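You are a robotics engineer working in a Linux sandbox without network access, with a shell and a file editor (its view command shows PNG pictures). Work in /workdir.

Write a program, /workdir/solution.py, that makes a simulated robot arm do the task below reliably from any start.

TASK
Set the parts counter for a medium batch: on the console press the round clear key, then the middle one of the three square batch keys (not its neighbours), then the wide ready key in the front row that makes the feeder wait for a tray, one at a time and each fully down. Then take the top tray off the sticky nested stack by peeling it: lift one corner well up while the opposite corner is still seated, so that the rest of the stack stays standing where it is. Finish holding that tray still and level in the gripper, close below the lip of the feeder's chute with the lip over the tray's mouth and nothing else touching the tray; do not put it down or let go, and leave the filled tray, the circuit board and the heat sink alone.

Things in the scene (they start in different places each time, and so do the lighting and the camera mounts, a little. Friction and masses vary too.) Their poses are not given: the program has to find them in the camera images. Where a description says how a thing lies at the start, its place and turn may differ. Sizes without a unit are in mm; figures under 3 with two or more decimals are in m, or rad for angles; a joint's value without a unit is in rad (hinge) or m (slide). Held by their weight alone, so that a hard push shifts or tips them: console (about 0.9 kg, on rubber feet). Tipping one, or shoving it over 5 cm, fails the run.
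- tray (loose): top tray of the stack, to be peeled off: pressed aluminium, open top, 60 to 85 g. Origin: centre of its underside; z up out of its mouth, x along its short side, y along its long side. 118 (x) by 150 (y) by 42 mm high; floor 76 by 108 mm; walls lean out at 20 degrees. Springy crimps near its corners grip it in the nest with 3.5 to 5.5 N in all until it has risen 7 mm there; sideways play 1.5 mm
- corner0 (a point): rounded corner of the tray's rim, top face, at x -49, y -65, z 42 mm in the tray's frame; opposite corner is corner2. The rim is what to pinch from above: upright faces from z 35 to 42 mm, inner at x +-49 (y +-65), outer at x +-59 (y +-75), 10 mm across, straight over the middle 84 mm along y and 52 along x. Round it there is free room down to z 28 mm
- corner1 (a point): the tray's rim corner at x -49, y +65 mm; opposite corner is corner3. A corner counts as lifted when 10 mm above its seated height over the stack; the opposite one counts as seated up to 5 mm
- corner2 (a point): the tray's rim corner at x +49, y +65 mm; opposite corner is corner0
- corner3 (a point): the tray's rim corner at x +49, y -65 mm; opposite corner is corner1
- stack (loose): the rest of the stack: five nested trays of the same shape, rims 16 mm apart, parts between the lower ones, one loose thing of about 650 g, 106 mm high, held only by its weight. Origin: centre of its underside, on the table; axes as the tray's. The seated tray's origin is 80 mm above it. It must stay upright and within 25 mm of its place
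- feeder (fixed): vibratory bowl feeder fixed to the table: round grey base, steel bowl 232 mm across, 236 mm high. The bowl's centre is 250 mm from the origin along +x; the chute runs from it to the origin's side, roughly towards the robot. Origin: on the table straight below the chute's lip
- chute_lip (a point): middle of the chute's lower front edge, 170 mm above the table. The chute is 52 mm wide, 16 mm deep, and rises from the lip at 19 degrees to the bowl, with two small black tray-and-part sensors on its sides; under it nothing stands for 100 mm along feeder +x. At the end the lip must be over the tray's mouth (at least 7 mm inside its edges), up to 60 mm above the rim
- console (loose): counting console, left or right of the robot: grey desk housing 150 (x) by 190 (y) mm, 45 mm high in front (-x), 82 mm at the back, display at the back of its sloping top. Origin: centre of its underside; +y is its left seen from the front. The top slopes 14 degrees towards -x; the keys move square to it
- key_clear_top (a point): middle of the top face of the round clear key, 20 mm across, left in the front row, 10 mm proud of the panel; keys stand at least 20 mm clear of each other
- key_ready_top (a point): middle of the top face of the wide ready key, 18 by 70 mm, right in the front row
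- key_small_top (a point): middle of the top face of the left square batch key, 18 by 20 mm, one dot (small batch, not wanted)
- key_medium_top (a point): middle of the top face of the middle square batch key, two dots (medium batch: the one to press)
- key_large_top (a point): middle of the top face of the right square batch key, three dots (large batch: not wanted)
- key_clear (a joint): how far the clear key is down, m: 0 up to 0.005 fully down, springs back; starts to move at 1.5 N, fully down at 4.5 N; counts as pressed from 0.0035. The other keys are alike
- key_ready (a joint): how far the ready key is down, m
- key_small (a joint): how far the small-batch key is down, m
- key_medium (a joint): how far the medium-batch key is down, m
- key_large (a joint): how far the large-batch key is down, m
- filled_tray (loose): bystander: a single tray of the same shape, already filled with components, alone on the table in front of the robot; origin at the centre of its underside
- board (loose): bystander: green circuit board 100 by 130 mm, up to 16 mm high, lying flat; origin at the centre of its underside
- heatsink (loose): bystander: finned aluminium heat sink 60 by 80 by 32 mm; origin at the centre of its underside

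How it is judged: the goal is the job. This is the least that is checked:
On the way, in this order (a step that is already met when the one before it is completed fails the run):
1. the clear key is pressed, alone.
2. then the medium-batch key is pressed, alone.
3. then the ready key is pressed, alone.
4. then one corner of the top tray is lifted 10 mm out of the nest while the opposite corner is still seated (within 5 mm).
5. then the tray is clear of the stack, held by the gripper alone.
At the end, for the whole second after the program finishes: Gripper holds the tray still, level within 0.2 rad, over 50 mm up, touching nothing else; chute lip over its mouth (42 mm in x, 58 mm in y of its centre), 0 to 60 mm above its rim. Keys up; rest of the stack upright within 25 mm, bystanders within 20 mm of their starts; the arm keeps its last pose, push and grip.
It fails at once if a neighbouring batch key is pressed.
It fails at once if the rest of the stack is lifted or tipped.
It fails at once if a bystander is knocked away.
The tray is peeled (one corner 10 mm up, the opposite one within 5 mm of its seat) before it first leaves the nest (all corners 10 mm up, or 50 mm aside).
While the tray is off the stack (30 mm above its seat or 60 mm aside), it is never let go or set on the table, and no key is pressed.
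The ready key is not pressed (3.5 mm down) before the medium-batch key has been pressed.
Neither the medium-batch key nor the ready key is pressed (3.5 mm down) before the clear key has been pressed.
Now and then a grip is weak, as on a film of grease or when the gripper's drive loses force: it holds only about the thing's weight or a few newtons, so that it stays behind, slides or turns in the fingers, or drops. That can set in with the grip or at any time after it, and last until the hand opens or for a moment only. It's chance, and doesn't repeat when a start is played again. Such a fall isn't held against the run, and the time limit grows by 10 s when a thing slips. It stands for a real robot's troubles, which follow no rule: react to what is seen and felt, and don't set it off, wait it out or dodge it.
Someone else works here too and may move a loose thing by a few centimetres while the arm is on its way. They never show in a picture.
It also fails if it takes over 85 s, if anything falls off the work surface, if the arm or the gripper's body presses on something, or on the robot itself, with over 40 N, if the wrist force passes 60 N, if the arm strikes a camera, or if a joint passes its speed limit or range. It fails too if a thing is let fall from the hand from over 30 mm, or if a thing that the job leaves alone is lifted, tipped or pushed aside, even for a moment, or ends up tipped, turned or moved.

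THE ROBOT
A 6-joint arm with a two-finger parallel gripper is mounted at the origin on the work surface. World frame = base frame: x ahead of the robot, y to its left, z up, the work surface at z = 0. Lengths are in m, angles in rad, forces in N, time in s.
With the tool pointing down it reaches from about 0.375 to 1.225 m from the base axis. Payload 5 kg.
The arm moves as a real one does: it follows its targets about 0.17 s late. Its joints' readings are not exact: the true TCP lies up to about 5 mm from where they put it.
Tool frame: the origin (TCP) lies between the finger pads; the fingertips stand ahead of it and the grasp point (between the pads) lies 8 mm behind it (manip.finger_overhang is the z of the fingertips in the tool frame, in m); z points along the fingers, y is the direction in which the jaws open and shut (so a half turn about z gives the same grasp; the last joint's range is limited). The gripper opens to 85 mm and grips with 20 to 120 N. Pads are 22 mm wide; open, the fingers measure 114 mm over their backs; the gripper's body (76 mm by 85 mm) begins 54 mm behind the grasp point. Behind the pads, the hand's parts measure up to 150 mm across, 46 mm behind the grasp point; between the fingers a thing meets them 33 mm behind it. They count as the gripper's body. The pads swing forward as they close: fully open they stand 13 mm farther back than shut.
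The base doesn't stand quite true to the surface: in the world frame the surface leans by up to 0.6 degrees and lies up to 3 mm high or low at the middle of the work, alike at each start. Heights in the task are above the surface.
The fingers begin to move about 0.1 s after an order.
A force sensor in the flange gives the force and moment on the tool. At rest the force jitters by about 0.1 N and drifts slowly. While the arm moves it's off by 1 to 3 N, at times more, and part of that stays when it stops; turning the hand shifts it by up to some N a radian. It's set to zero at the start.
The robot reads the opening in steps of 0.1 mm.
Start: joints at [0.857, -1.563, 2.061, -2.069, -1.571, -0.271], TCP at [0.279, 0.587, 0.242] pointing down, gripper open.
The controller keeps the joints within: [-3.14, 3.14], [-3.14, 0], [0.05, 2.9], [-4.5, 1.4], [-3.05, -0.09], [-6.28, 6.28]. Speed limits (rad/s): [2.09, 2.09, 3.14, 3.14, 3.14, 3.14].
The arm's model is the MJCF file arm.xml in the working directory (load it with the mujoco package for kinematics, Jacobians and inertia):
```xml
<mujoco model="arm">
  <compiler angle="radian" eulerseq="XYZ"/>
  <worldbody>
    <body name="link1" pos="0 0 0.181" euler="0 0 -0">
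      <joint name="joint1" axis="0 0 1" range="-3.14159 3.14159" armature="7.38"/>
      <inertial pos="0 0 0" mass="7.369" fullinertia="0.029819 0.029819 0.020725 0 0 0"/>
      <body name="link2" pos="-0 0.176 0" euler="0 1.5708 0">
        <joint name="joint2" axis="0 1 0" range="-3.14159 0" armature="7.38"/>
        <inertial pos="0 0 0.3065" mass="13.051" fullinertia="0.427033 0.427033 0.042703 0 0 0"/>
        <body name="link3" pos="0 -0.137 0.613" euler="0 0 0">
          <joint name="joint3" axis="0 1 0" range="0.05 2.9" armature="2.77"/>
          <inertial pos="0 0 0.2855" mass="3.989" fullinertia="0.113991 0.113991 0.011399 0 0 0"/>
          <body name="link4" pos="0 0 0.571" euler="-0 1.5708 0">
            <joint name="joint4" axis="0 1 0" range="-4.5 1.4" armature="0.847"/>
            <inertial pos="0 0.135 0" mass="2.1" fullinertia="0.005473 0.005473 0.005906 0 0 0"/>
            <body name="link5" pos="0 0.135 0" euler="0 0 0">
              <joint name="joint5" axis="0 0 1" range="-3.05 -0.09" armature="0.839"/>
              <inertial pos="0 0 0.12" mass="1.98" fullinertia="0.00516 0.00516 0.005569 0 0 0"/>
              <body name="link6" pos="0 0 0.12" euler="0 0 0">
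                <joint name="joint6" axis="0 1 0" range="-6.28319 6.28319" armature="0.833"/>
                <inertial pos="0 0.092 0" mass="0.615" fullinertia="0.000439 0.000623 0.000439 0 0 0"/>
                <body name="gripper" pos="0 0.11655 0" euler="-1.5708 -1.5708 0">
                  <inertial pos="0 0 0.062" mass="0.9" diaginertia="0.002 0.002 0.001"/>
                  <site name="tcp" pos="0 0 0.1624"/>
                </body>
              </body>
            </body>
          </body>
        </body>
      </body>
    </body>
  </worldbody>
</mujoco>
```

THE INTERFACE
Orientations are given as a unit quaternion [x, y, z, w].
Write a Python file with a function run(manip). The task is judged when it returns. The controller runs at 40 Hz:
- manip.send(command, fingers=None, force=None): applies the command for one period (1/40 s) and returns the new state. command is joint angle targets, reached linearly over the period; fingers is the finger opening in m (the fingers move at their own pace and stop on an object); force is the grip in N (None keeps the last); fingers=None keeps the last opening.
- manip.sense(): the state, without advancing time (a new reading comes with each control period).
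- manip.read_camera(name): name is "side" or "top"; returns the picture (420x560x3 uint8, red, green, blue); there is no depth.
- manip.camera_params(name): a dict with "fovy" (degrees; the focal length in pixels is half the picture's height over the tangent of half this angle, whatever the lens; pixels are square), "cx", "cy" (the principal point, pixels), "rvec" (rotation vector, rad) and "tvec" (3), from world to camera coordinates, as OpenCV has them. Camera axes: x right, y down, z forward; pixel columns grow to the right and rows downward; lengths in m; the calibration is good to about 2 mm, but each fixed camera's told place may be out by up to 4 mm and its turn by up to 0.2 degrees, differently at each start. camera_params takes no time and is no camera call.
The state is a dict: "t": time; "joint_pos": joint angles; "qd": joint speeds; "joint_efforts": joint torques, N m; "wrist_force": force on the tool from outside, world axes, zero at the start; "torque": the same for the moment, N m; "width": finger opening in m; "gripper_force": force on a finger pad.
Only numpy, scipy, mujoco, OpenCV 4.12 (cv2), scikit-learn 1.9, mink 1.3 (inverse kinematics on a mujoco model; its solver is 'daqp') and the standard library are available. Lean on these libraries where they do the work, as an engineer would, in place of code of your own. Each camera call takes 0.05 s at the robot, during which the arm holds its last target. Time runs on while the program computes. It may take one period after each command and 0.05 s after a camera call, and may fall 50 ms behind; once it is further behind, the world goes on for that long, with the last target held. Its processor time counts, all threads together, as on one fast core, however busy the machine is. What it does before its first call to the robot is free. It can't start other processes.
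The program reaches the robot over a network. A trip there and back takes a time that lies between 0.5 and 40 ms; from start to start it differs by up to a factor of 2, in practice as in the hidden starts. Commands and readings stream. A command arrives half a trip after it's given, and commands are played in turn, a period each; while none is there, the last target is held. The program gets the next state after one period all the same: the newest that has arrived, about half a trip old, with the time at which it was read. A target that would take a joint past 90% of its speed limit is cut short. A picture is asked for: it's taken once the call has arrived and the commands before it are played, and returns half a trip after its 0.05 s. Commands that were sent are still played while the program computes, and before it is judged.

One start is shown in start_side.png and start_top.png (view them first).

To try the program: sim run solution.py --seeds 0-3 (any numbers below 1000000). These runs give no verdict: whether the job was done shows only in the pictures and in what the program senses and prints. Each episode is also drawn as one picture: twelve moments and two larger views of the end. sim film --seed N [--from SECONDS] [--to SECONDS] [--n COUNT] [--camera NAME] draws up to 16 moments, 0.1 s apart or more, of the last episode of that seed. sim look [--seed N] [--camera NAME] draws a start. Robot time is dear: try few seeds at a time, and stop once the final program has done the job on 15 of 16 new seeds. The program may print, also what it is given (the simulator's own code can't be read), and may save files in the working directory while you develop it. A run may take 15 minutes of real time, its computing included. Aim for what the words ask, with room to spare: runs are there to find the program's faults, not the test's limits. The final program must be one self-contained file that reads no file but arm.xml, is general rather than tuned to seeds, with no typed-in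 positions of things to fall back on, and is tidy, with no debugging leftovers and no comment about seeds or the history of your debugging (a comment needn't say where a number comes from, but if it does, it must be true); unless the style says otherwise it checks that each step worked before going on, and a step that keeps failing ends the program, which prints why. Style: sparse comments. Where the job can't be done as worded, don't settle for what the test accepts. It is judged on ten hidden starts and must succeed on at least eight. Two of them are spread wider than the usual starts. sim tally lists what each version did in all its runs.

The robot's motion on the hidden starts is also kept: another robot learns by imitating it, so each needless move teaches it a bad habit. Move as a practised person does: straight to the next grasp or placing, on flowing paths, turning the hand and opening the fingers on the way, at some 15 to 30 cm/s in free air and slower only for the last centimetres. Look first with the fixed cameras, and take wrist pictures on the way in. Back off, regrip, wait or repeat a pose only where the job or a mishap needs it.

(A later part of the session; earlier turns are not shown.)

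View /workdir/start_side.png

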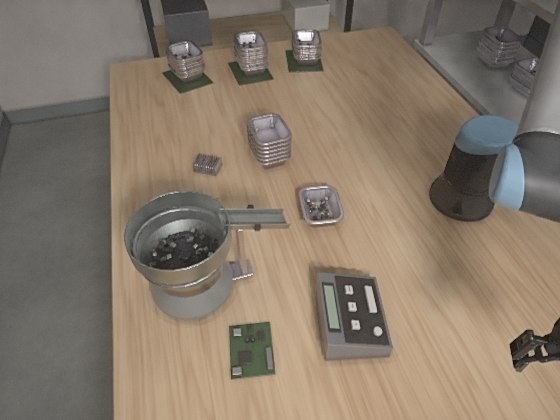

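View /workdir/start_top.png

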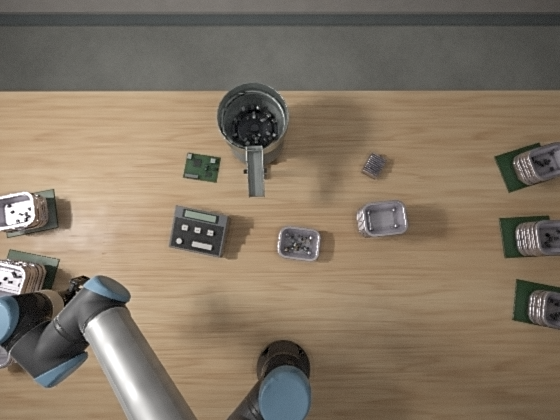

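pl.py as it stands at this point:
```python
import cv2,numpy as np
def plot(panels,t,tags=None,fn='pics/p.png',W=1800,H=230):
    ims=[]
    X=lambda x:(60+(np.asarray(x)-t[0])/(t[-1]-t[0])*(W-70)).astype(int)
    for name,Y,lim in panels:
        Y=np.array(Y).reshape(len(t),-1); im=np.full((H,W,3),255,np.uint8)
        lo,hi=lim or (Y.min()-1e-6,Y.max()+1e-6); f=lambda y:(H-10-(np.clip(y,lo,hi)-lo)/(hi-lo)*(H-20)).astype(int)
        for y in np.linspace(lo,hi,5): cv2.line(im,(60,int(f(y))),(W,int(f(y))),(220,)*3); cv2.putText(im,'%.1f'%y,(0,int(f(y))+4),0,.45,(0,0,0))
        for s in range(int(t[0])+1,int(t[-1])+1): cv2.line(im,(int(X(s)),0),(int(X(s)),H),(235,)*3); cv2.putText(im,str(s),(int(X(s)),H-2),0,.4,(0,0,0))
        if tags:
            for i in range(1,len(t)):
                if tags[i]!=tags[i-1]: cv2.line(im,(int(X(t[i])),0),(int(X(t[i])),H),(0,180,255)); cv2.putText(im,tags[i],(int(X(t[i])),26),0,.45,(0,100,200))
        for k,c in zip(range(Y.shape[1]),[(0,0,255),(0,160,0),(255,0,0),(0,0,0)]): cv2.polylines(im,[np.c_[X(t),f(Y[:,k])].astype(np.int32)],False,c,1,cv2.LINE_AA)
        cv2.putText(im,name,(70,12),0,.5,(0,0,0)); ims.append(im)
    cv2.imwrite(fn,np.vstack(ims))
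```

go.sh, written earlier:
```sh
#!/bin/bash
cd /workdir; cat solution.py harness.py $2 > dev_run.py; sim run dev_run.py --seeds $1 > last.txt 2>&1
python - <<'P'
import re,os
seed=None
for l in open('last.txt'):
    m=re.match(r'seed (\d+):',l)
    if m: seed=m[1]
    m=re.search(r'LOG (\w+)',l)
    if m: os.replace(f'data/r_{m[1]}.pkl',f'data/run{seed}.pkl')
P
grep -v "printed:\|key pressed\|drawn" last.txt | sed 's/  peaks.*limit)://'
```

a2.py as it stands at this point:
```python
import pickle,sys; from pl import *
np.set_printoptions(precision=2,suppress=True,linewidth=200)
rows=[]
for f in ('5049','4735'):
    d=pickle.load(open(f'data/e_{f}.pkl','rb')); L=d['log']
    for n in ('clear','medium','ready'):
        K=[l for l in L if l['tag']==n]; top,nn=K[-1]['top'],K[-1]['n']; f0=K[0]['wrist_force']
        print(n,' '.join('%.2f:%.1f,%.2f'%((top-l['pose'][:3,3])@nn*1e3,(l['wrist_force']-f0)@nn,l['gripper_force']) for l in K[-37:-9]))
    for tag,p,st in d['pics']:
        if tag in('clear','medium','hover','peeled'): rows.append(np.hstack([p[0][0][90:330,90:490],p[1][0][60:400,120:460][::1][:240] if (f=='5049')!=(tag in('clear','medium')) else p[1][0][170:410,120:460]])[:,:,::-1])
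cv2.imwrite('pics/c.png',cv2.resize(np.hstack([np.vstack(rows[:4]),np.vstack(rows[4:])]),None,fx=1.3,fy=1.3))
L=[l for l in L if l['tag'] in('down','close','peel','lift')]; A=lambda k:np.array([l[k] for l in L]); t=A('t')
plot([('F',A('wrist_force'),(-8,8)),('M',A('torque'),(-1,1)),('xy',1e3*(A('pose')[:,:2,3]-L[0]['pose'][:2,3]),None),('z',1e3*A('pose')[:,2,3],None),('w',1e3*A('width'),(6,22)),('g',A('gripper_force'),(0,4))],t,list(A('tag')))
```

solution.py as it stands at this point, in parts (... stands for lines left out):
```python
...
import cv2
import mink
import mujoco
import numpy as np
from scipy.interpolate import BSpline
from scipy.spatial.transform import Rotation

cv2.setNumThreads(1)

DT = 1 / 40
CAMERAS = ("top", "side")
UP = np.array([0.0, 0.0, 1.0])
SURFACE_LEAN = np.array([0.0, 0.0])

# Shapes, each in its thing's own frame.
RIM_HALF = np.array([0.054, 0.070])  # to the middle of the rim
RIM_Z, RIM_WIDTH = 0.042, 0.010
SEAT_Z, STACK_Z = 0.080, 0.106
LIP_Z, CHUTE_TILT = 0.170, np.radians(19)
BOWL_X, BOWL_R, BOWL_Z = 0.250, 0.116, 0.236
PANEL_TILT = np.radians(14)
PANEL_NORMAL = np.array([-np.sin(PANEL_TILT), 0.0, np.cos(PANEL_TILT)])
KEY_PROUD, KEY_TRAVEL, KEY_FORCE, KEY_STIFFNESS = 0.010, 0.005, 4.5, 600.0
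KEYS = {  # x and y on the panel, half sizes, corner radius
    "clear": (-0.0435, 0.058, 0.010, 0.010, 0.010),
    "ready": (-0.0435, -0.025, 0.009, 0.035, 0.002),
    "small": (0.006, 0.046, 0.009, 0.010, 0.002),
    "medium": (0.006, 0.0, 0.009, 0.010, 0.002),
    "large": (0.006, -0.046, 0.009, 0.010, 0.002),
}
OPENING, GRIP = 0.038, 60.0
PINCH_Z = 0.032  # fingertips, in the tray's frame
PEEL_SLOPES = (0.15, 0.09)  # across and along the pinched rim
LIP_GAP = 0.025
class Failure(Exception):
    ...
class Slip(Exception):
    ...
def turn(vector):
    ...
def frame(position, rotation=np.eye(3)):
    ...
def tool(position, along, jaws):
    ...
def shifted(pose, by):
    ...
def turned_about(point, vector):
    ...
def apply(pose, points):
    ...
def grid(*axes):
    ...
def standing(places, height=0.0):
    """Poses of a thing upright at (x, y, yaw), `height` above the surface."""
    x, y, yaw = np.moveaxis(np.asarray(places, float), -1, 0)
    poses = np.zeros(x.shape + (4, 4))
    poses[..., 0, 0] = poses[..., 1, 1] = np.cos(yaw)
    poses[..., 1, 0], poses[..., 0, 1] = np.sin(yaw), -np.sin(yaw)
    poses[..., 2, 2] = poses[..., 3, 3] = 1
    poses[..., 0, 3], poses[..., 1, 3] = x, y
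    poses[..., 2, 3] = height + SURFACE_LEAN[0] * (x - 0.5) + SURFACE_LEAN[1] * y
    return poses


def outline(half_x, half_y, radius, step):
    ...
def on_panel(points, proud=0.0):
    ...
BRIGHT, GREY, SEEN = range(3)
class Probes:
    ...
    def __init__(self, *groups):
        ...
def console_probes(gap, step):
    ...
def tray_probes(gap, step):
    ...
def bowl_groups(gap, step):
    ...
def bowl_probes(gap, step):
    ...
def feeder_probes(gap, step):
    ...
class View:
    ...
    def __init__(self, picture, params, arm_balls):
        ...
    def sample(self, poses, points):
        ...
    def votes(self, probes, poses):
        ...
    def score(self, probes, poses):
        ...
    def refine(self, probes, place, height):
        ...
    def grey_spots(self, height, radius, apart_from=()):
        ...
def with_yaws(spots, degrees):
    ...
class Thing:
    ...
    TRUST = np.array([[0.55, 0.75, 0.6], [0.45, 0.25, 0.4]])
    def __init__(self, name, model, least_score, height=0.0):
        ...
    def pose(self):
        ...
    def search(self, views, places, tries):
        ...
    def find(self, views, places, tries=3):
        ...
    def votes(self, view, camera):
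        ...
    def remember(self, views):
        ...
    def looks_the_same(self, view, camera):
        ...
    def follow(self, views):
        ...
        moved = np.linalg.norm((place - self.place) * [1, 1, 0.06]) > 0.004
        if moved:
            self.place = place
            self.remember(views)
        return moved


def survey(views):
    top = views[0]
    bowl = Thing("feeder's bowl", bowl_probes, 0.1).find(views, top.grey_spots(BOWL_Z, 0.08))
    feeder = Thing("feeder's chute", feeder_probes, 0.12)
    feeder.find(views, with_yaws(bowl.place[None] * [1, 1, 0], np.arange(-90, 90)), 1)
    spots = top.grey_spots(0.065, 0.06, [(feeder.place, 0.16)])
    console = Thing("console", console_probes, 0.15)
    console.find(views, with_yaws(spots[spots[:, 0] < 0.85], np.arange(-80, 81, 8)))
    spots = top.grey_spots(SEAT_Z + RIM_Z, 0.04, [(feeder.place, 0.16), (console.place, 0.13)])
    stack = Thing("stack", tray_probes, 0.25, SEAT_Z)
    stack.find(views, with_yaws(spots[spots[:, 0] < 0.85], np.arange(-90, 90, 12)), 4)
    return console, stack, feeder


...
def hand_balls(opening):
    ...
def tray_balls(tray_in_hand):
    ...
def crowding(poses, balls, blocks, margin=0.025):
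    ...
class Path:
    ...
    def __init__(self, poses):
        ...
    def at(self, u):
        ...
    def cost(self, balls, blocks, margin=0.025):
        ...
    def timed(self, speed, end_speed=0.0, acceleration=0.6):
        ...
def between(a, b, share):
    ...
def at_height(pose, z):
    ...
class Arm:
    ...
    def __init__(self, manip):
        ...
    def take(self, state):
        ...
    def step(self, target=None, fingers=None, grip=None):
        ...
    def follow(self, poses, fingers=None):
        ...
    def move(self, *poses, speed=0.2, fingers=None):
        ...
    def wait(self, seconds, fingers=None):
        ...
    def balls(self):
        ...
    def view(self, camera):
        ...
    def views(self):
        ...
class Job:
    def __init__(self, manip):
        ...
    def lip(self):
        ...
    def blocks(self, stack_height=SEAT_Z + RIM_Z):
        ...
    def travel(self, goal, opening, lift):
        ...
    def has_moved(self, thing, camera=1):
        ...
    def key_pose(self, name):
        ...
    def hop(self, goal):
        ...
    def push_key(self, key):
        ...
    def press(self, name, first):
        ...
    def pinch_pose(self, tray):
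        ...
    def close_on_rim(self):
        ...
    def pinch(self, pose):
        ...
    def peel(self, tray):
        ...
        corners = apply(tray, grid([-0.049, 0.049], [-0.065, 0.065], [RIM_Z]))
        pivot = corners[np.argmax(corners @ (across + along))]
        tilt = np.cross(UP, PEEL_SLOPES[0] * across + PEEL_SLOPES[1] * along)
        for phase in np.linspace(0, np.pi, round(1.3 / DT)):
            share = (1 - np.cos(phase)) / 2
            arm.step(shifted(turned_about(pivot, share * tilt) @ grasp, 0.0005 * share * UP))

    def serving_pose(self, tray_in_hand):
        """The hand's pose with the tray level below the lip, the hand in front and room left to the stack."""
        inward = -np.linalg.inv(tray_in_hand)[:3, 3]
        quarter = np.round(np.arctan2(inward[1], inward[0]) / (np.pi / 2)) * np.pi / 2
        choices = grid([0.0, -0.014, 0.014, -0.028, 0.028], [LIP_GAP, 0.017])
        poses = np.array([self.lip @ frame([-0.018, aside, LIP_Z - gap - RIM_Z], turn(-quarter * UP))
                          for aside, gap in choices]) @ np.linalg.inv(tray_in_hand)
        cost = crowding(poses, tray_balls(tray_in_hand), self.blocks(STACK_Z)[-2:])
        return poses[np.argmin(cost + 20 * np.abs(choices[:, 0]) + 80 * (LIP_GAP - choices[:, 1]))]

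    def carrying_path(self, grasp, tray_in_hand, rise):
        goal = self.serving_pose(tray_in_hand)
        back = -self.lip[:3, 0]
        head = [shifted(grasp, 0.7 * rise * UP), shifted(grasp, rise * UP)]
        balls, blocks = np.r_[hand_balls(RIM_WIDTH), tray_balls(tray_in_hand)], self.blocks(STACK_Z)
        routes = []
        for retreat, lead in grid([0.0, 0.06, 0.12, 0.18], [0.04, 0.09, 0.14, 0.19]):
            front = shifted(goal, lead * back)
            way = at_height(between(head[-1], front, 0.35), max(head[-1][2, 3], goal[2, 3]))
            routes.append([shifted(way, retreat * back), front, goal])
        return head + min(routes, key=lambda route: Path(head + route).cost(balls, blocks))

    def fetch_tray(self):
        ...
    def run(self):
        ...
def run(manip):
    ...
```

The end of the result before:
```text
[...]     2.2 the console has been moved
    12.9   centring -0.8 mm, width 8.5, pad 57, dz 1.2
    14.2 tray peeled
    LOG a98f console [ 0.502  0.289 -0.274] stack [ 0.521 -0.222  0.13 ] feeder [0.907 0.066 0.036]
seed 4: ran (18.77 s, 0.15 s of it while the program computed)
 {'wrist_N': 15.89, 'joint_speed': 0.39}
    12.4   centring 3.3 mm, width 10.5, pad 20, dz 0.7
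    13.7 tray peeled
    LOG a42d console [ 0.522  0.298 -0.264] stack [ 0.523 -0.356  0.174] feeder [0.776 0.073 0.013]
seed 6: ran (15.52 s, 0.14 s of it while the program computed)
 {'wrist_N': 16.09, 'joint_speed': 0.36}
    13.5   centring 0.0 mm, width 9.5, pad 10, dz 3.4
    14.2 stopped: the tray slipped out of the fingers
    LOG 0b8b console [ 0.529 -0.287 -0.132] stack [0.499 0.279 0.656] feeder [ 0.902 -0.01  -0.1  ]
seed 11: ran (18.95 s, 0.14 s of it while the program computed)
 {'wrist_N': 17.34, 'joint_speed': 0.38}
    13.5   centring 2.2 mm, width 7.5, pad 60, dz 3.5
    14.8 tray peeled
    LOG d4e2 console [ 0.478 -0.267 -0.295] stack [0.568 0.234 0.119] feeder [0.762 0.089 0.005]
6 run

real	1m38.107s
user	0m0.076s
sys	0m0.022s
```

```bash
cd /workdir; cat > a3.py <<'E'
import pickle,sys,mujoco; from pl import *
m=mujoco.MjModel.from_xml_path('arm.xml'); D=mujoco.MjData(m)
def fk(q): D.qpos[:]=q; mujoco.mj_kinematics(m,D); return D.site_xpos[0]+.011*D.site_xmat[0].reshape(3,3)[:,2]
ims=[]
for s in sys.argv[2:]:
    L=[l for l in pickle.load(open(f'data/run{s}.pkl','rb'))['log'] if l['t']>float(sys.argv[1])]; A=lambda k:np.array([l[k] for l in L]); t=A('t')
    P=np.array([fk(q) for q in A('joint_pos')])
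    plot([('F '+s,A('wrist_force'),(-8,8)),('M',A('torque'),(-1,1)),('w mm / pad/5 / speed cm/s /z cm',np.c_[1e3*A('width'),A('gripper_force')/5,np.r_[0,np.linalg.norm(np.diff(P,axis=0),axis=1)/np.diff(t)*100],P[:,2]*100],(0,28))],t,list(A('tag')),H=170)
    ims.append(cv2.imread('pics/p.png'))
cv2.imwrite('pics/p.png',np.vstack(ims))
E
python a3.py 10 1 2 4 6
```

View /workdir/pics/p.png

```bash
cd /workdir; cat > ends.py <<'E'
import pickle,sys,cv2,numpy as np,solution as S
ims=[]
for s in sys.argv[1:]:
    d=pickle.load(open(f'data/run{s}.pkl','rb')); row=[]
    lip=S.apply(S.standing(d['places']['feeder']),np.array([-.27,0,.15]))
    for c in S.CAMERAS:
        p=[p for p in d['pics'] if p['cam']==c][-1]; q=S.View(p['pic'],p['par'],[]).matrix@[*lip,1]; u,v=(q[:2]/q[2]).astype(int)
        im=cv2.resize(p['pic'][v-55:v+55,u-55:u+55,::-1],None,fx=4,fy=4,interpolation=cv2.INTER_CUBIC); cv2.putText(im,s,(5,20),0,.7,(0,0,255),2); row.append(im)
    ims.append(np.hstack(row))
if len(ims)%2: ims.append(ims[0]*0)
cv2.imwrite('pics/c.png',np.vstack([np.hstack(ims[i:i+2]) for i in range(0,len(ims),2)]))
E
python ends.py 1 2 3 4 11
```

View /workdir/pics/c.png

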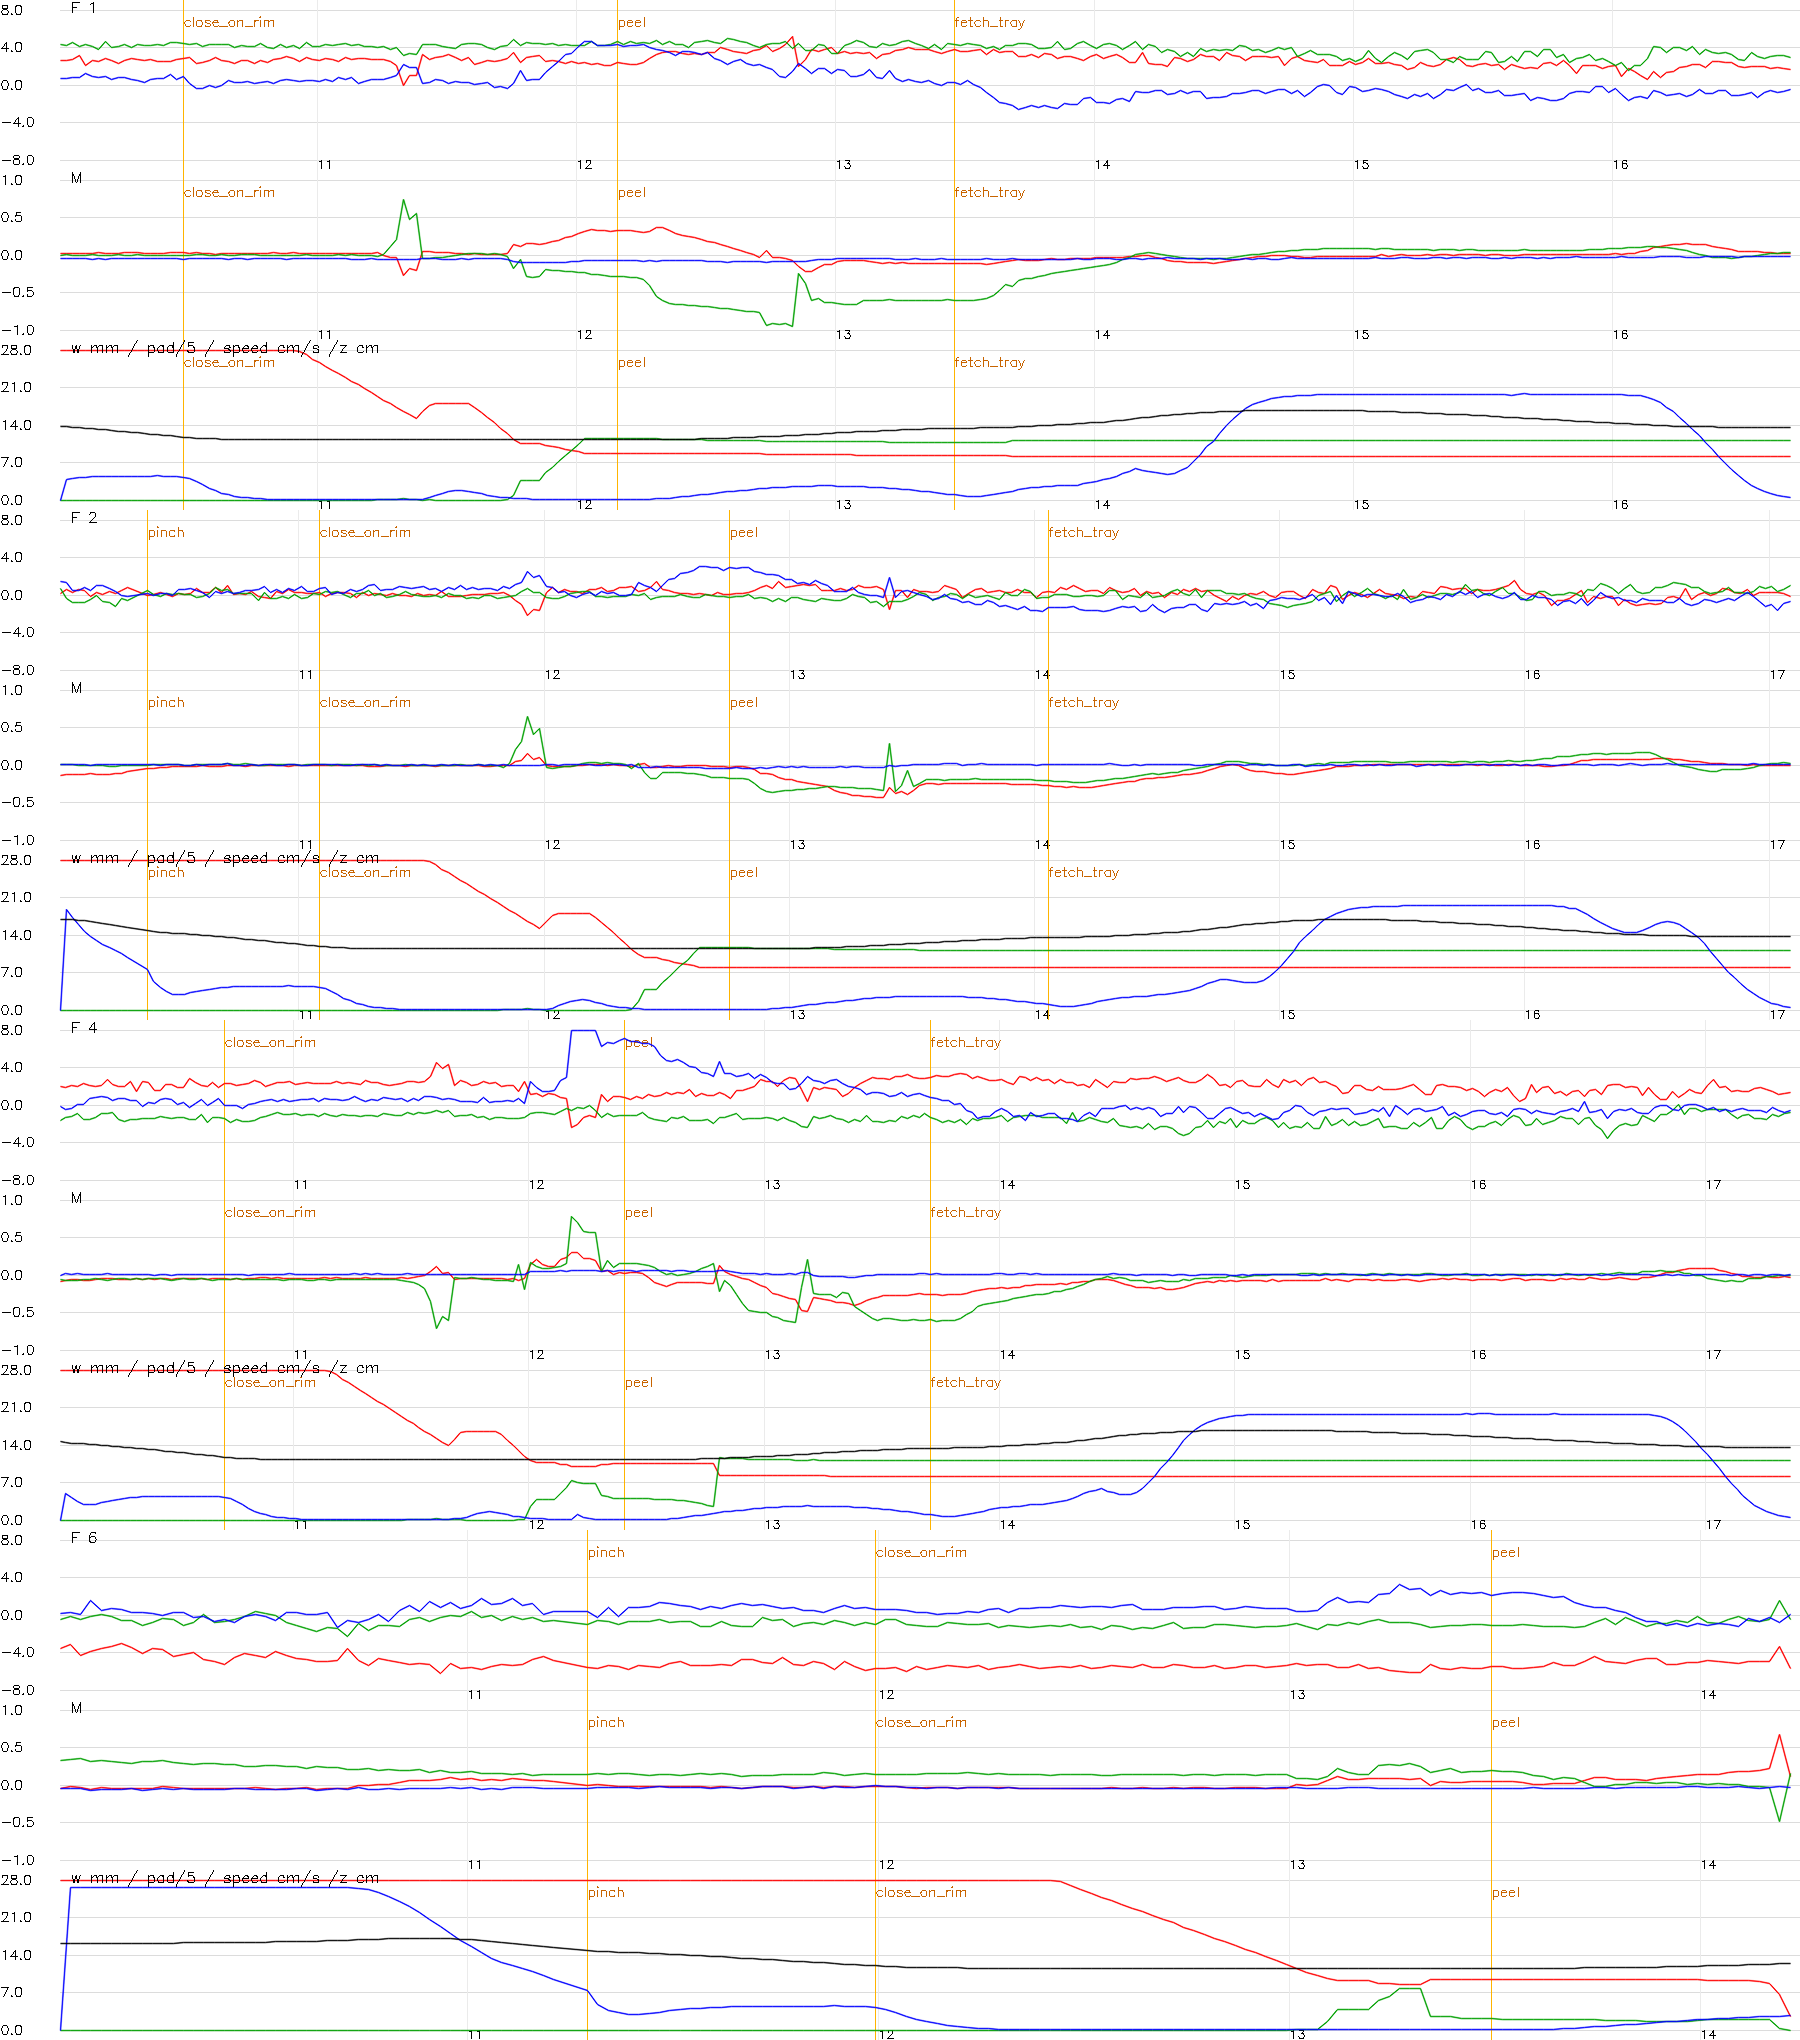

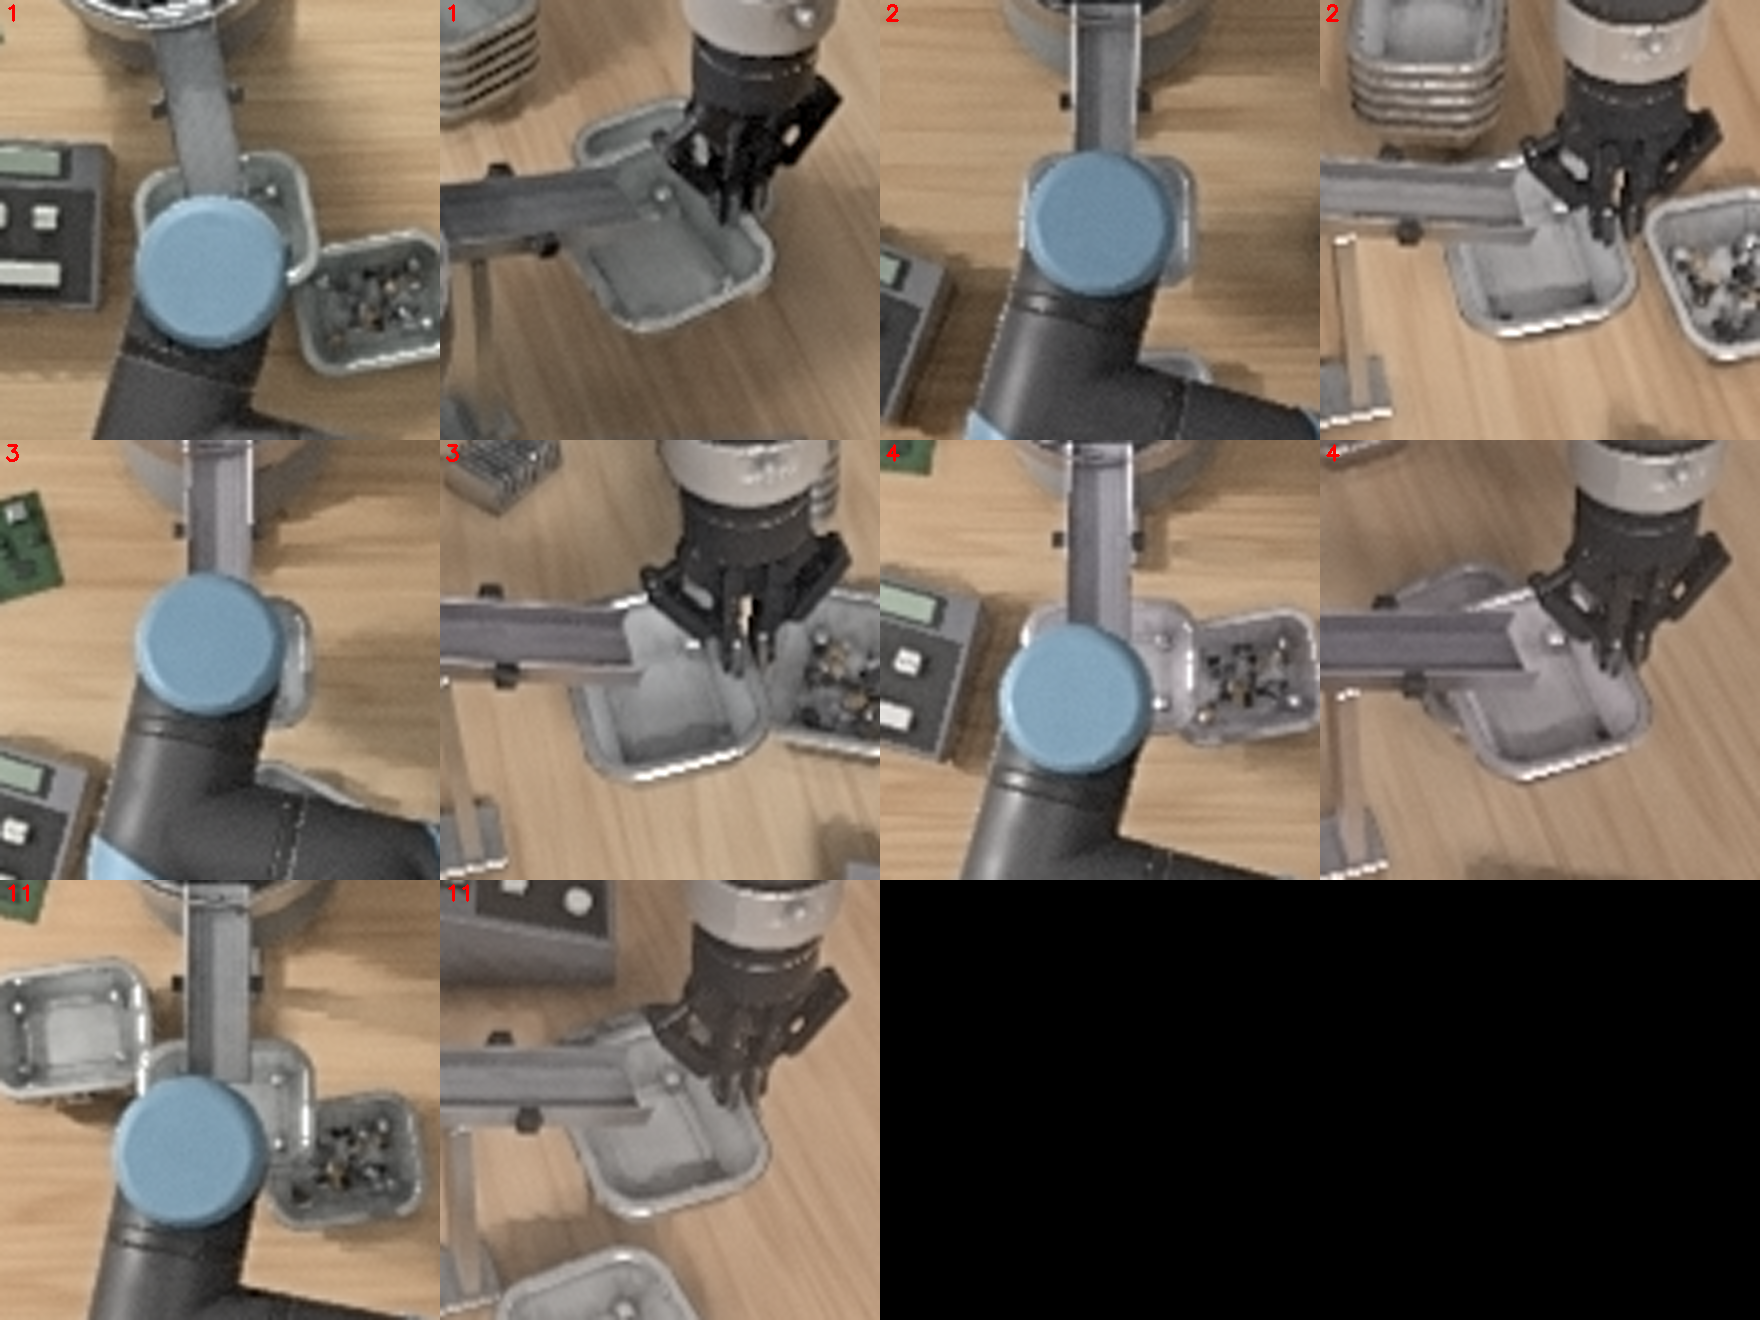

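```bash
cd /workdir; python - <<'E'
s=open('solution.py').read()
s=s.replace("SURFACE_LEAN = np.array([0.0, 0.0])","SURFACE_LEAN = -0.0037  # rise along y")
s=s.replace("height + SURFACE_LEAN[0] * (x - 0.5) + SURFACE_LEAN[1] * y","height + SURFACE_LEAN * y")
s=s.replace('''def survey(views):''','''def fit_tray(views, biases, guess, pivot, spread):
    """The tray's full pose near `guess`, and its score; `spread` is the shift and the turn about `pivot` to expect."""
    probes, random = tray_probes(0.003, 0.006), np.random.default_rng(0)
    mean, scatter = np.zeros(6), np.diag(np.square(spread))
    for _ in range(10):
        changes = np.r_[[mean], random.multivariate_normal(mean, scatter, 240)]
        poses = np.tile(np.eye(4), (len(changes), 1, 1))
        poses[:, :3, :3], poses[:, :3, 3] = turn(changes[:, 3:]), pivot + changes[:, :3]
        poses = guess @ poses @ frame(-pivot)
        scores = sum(view.score(probes, shifted(poses, bias * [1, 1, 0])) for view, bias in zip(views, biases))
        order = np.argsort(0.003 * np.sum((changes / spread) ** 2, 1) - scores)
        mean, scatter = changes[order[:12]].mean(0), 0.3 * scatter + np.cov(changes[order[:24]].T)
    return poses[order[0]], scores[order[0]]


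def survey(views):''')
open('solution.py','w').write(s)
E
cat > ih.py <<'E'
import pickle,sys,time; from solution import *
np.set_printoptions(precision=3,suppress=True)
class M:
    finger_overhang=.011
    def __init__(s,st): s.s=st
    def sense(s): return s.s
ims=[]
for s in sys.argv[1:]:
    d=pickle.load(open(f'data/run{s}.pkl','rb'))
    console,stack,feeder=survey([View(p['pic'],p['par'],[]) for p in d['pics'][:2]])
    ih=[n for n in d['notes'] if n[0]=='serving_pose'][-1][2][0]
    lip=feeder.pose@frame([-BOWL_X,0,0])@frame(LIP_Z*UP,turn([0,-CHUTE_TILT,0]))
    cb=np.c_[apply(lip,grid(np.arange(.008,.13,.012),[-.016,0,.016],[.008])),np.full(33,.012)]
    views=[]
    for p in d['pics'][-2:]:
        a=Arm(M(p['state'])); views.append(View(p['pic'],p['par'],np.r_[a.balls(),cb]))
    g=a.pose@ih; pv=np.linalg.inv(ih)[:3,3]+.006*UP
    for e in ([0,0,0],[.2,0,0],[-.2,0,0],[0,.25,0],[0,-.25,0],[0.15,-.15,0]):
        g2=g@turned_about(pv,np.array(e,float)); t=time.process_time()
        P,sc=fit_tray(views,console.bias,g2,pv,np.array([.003,.003,.003,.15,.15,.02]))
        print(s,e,Rotation.from_matrix(g[:3,:3].T@P[:3,:3]).as_rotvec(),(apply(P,pv)-apply(g,pv))*1e3,round(sc,3),round(time.process_time()-t,2))
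    row=[]
    for v,p in zip(views,d['pics'][-2:]):
        im=p['pic'][:,:,::-1]*(.7+.3*v.features[...,2:]); q=np.c_[apply(P,outline(*RIM_HALF,.028,.01)[0]+RIM_Z*UP),np.ones(44)]@v.matrix.T; q=q[:,:2]/q[:,2:]; u0,v0=q.mean(0).astype(int)-55
        im=cv2.resize(im[v0:v0+110,u0:u0+110].astype(np.uint8),None,fx=4,fy=4,interpolation=cv2.INTER_CUBIC)
        for x,y in (q-[u0,v0])*4+1.5: cv2.circle(im,(int(x),int(y)),1,(0,0,255),-1)
        row.append(im)
    ims.append(np.hstack(row))
if len(ims)%2: ims.append(ims[0]*0)
cv2.imwrite('pics/c.png',np.vstack([np.hstack(ims[i:i+2]) for i in range(0,len(ims),2)]))
E
OPENBLAS_NUM_THREADS=1 python ih.py 1 2 3 4 11
```

View /workdir/pics/c.png

```text
1 [0, 0, 0] [-0.002  0.111  0.008] [ 0.169 -1.772 -0.88 ] 0.591 0.05
1 [0.2, 0, 0] [-0.011  0.122  0.007] [ 0.256 -1.583  0.08 ] 0.59 0.05
1 [-0.2, 0, 0] [-0.002  0.121 -0.   ] [ 0.149 -1.2   -0.493] 0.589 0.04
1 [0, 0.25, 0] [-0.002  0.108  0.01 ] [ 0.277 -1.944 -1.278] 0.592 0.04
1 [0, -0.25, 0] [-0.009  0.1    0.005] [ 0.008 -1.635 -1.376] 0.588 0.04
1 [0.15, -0.15, 0] [-0.007  0.096  0.011] [ 0.345 -1.941 -1.957] 0.591 0.05
2 [0, 0, 0] [-0.107  0.028  0.008] [ 5.197 -1.76   0.139] 0.446 0.05
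2 [0.2, 0, 0] [-0.087  0.036  0.01 ] [ 4.745 -1.653 -0.149] 0.444 0.04
2 [-0.2, 0, 0] [-0.107  0.023  0.004] [ 4.748 -1.832 -0.309] 0.444 0.04
2 [0, 0.25, 0] [-0.107  0.047  0.012] [ 5.185 -1.241  1.653] 0.445 0.04
2 [0, -0.25, 0] [-0.109  0.007 -0.018] [ 4.03  -0.539 -0.939] 0.44 0.05
2 [0.15, -0.15, 0] [-0.097  0.026  0.004] [ 4.857 -0.983  0.043] 0.444 0.04
3 [0, 0, 0] [-0.064  0.063  0.009] [-1.751  0.174  1.864] 0.439 0.05
3 [0.2, 0, 0] [-0.056  0.054  0.02 ] [-1.804 -0.488  1.466] 0.439 0.04
3 [-0.2, 0, 0] [-0.079  0.068  0.008] [-1.89  -0.035  2.715] 0.439 0.04
3 [0, 0.25, 0] [-0.075  0.056  0.019] [-1.874 -0.352  1.986] 0.44 0.03
3 [0, -0.25, 0] [-0.065  0.014 -0.002] [-0.216  1.045 -0.662] 0.431 0.04
3 [0.15, -0.15, 0] [-0.051  0.054  0.015] [-1.692 -0.043  1.242] 0.438 0.04
4 [0, 0, 0] [-0.017  0.038  0.006] [-2.638  0.686  0.33 ] 0.417 0.05
4 [0.2, 0, 0] [-0.004  0.039  0.013] [-2.07   0.533 -0.067] 0.417 0.04
4 [-0.2, 0, 0] [-0.304 -0.105  0.012] [-0.287 -3.768  3.843] 0.428 0.05
4 [0, 0.25, 0] [-0.014  0.046  0.009] [-2.736  0.598  0.934] 0.418 0.04
4 [0, -0.25, 0] [-0.018  0.008  0.01 ] [-1.142  0.689 -0.563] 0.415 0.04
4 [0.15, -0.15, 0] [-0.009  0.033  0.01 ] [-2.204  0.646 -0.3  ] 0.416 0.05
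11 [0, 0, 0] [-0.107 -0.     0.019] [-0.409 -0.89   2.605] 0.474 0.06
11 [0.2, 0, 0] [0.021 0.049 0.016] [-1.105  0.361 -1.35 ] 0.465 0.04
11 [-0.2, 0, 0] [-0.121  0.02   0.009] [-0.578 -0.919  3.25 ] 0.474 0.04
11 [0, 0.25, 0] [-0.122  0.022  0.028] [-0.306 -1.522  3.729] 0.477 0.04
11 [0, -0.25, 0] [-0.111  0.007  0.002] [-0.371 -0.602  2.808] 0.472 0.04
11 [0.15, -0.15, 0] [0.008 0.025 0.011] [-0.878  0.631 -1.856] 0.464 0.04
```

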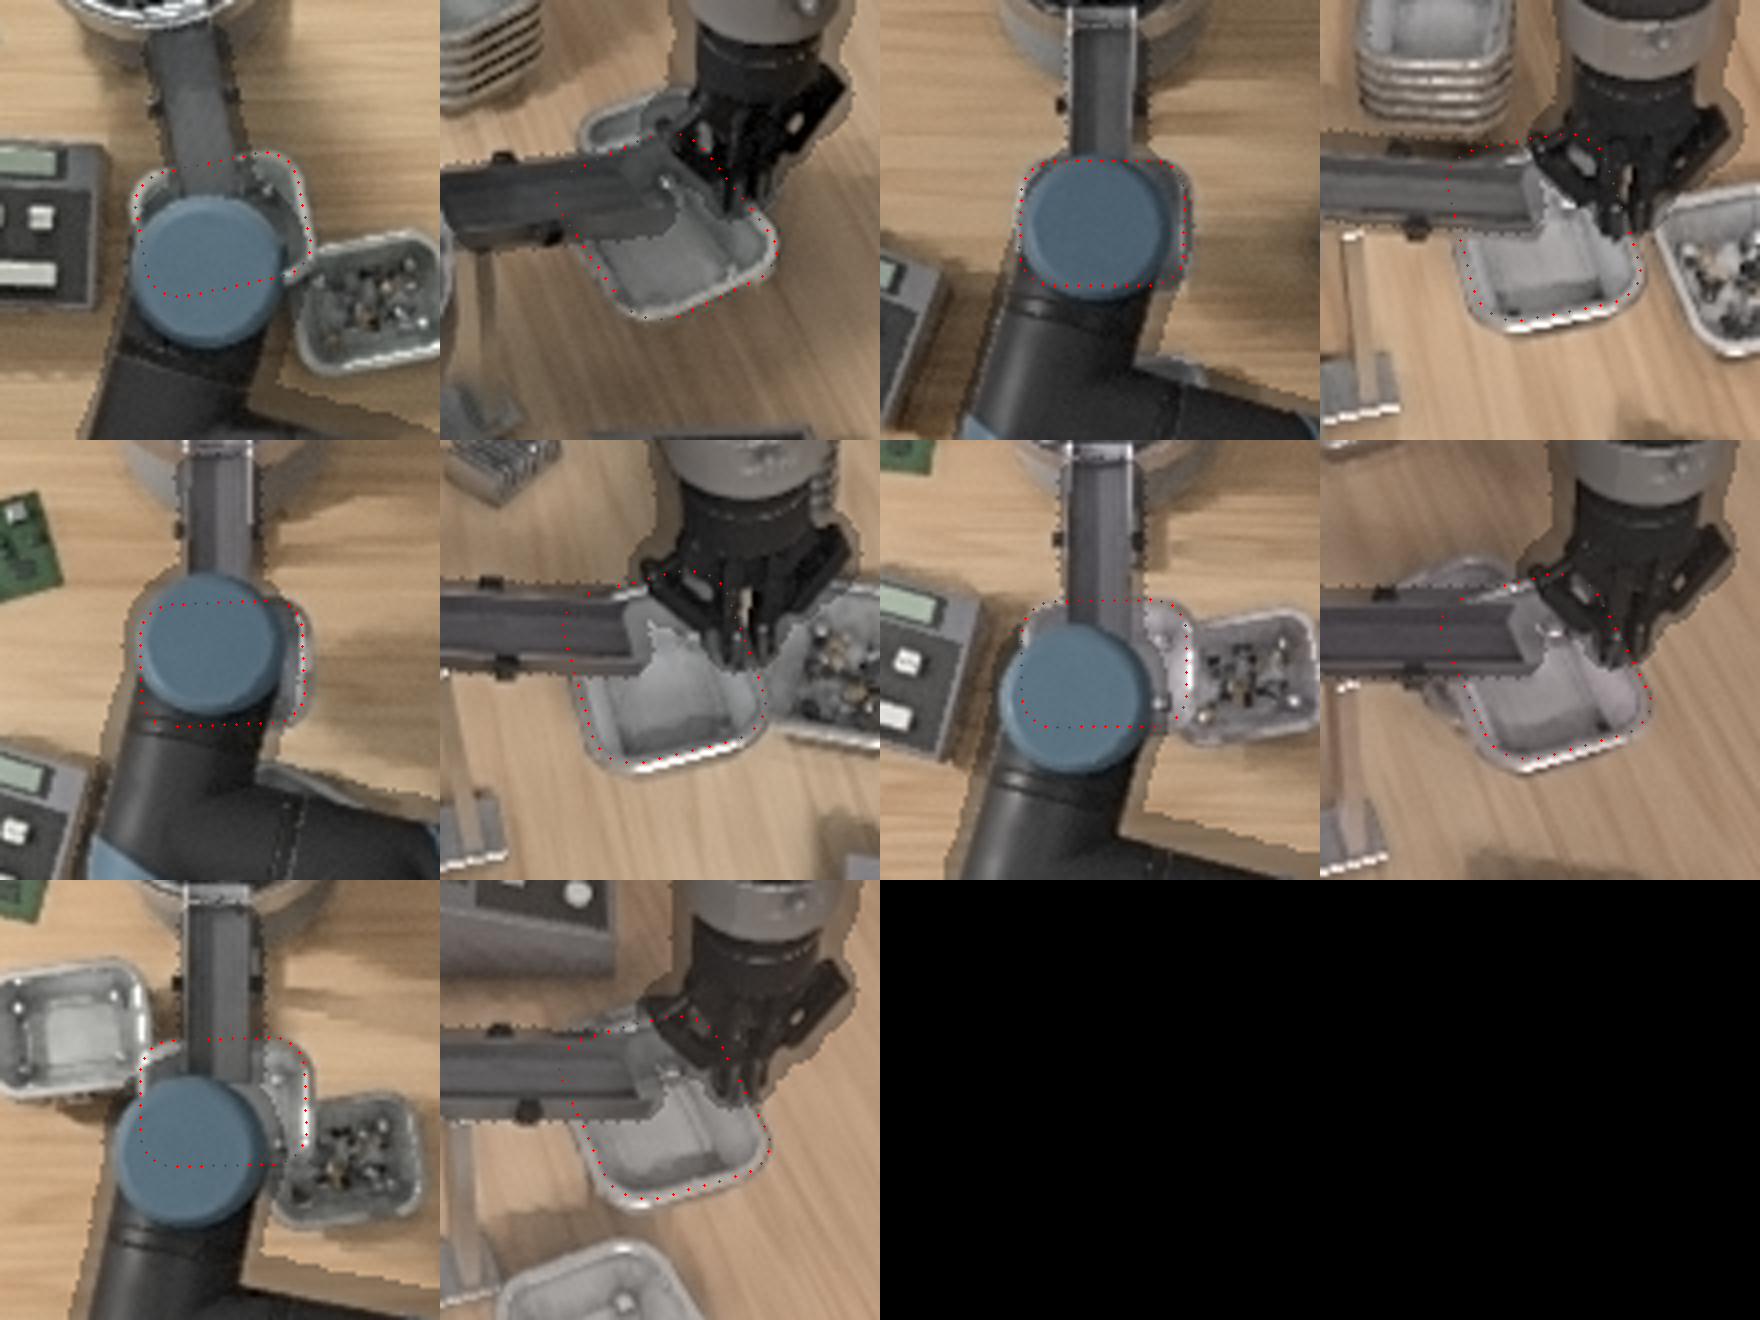

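```bash
cd /workdir; cat > x1.py <<'E'

_peel=Job.peel
def _p(self,tray):
    self.arm.views(); st=self.arm.step; n=[0]
    def step(*a,**k):
        st(*a,**k); n[0]+=1
        if n[0] in(24,32): self.arm.view(1)
    self.arm.step=step; _peel(self,tray); self.arm.step=st; self.arm.wait(.3); self.arm.views()
Job.peel=_p
_ft=Job.fetch_tray
def present(self):
    arm=self.arm; _ft(self); g=arm.target; b=shifted(g,-.13*self.lip[:3,0])
    j=np.sign(g[0,1])
    for k,yaw in enumerate((0.6,1.45)):
        p=tool([.58,.42,.42],-UP,j*np.array([np.cos(yaw),np.sin(yaw),0]))
        arm.move(*([b,at_height(b,.35),p] if k==0 else [p]),speed=.3); arm.wait(.5); arm.views()
    d=shifted(g,-.16*self.lip[:3,0]-.02*self.lip[:3,1]); arm.move(at_height(d,.4),d,speed=.3); arm.holding=False; arm.wait(.2)
    for w in np.linspace(.008,.014,20): arm.step(fingers=w,grip=20)
    arm.wait(.6,.038)
    a=np.arctan2(d[1,3],d[0,3])-.6; o=tool([.42*np.cos(a),.42*np.sin(a),.28],-UP,d[:3,1])
    arm.move(at_height(d,.26),o,speed=.3); arm.wait(.2); arm.views()
Job.fetch_tray=present
E
./go.sh 8,9,1 x1.py; for s in 1 8 9; do cp data/run$s.pkl data/x$s.pkl; done
```

```text
seed 8: ran (32.39 s, 0.47 s of it while the program computed)
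 {'wrist_N': 16.07, 'joint_speed': 0.43}; upsets: ['console was moved 16 mm at 3.6 s']
    4.2 the console has been moved
    15.3   centring 1.9 mm, width 7.9, pad 58, dz 2.3
    17.3 tray peeled
    LOG 4343 console [ 0.53  -0.292 -0.102] stack [0.468 0.346 0.06 ] feeder [0.86  0.14  0.118]
seed 9: ran (32.96 s, 0.47 s of it while the program computed)
 {'wrist_N': 16.52, 'joint_speed': 0.43}; upsets: ['console was moved 22 mm at 3.5 s']
    4.0 the console has been moved
    15.0   centring 1.2 mm, width 7.5, pad 60, dz 4.5
    16.9 tray peeled
    LOG 56ee console [ 0.499 -0.273  0.335] stack [ 0.548  0.221 -0.866] feeder [0.908 0.024 0.082]
seed 1: ran (30.46 s, 0.49 s of it while the program computed)
 {'wrist_N': 16.12, 'joint_speed': 0.43}
    12.1   centring -5.0 mm, width 8.1, pad 58, dz 1.7
    14.1 tray peeled
    LOG dcfb console [ 0.502  0.267 -0.073] stack [ 0.556 -0.264  0.391] feeder [0.751 0.106 0.173]
3 run
```

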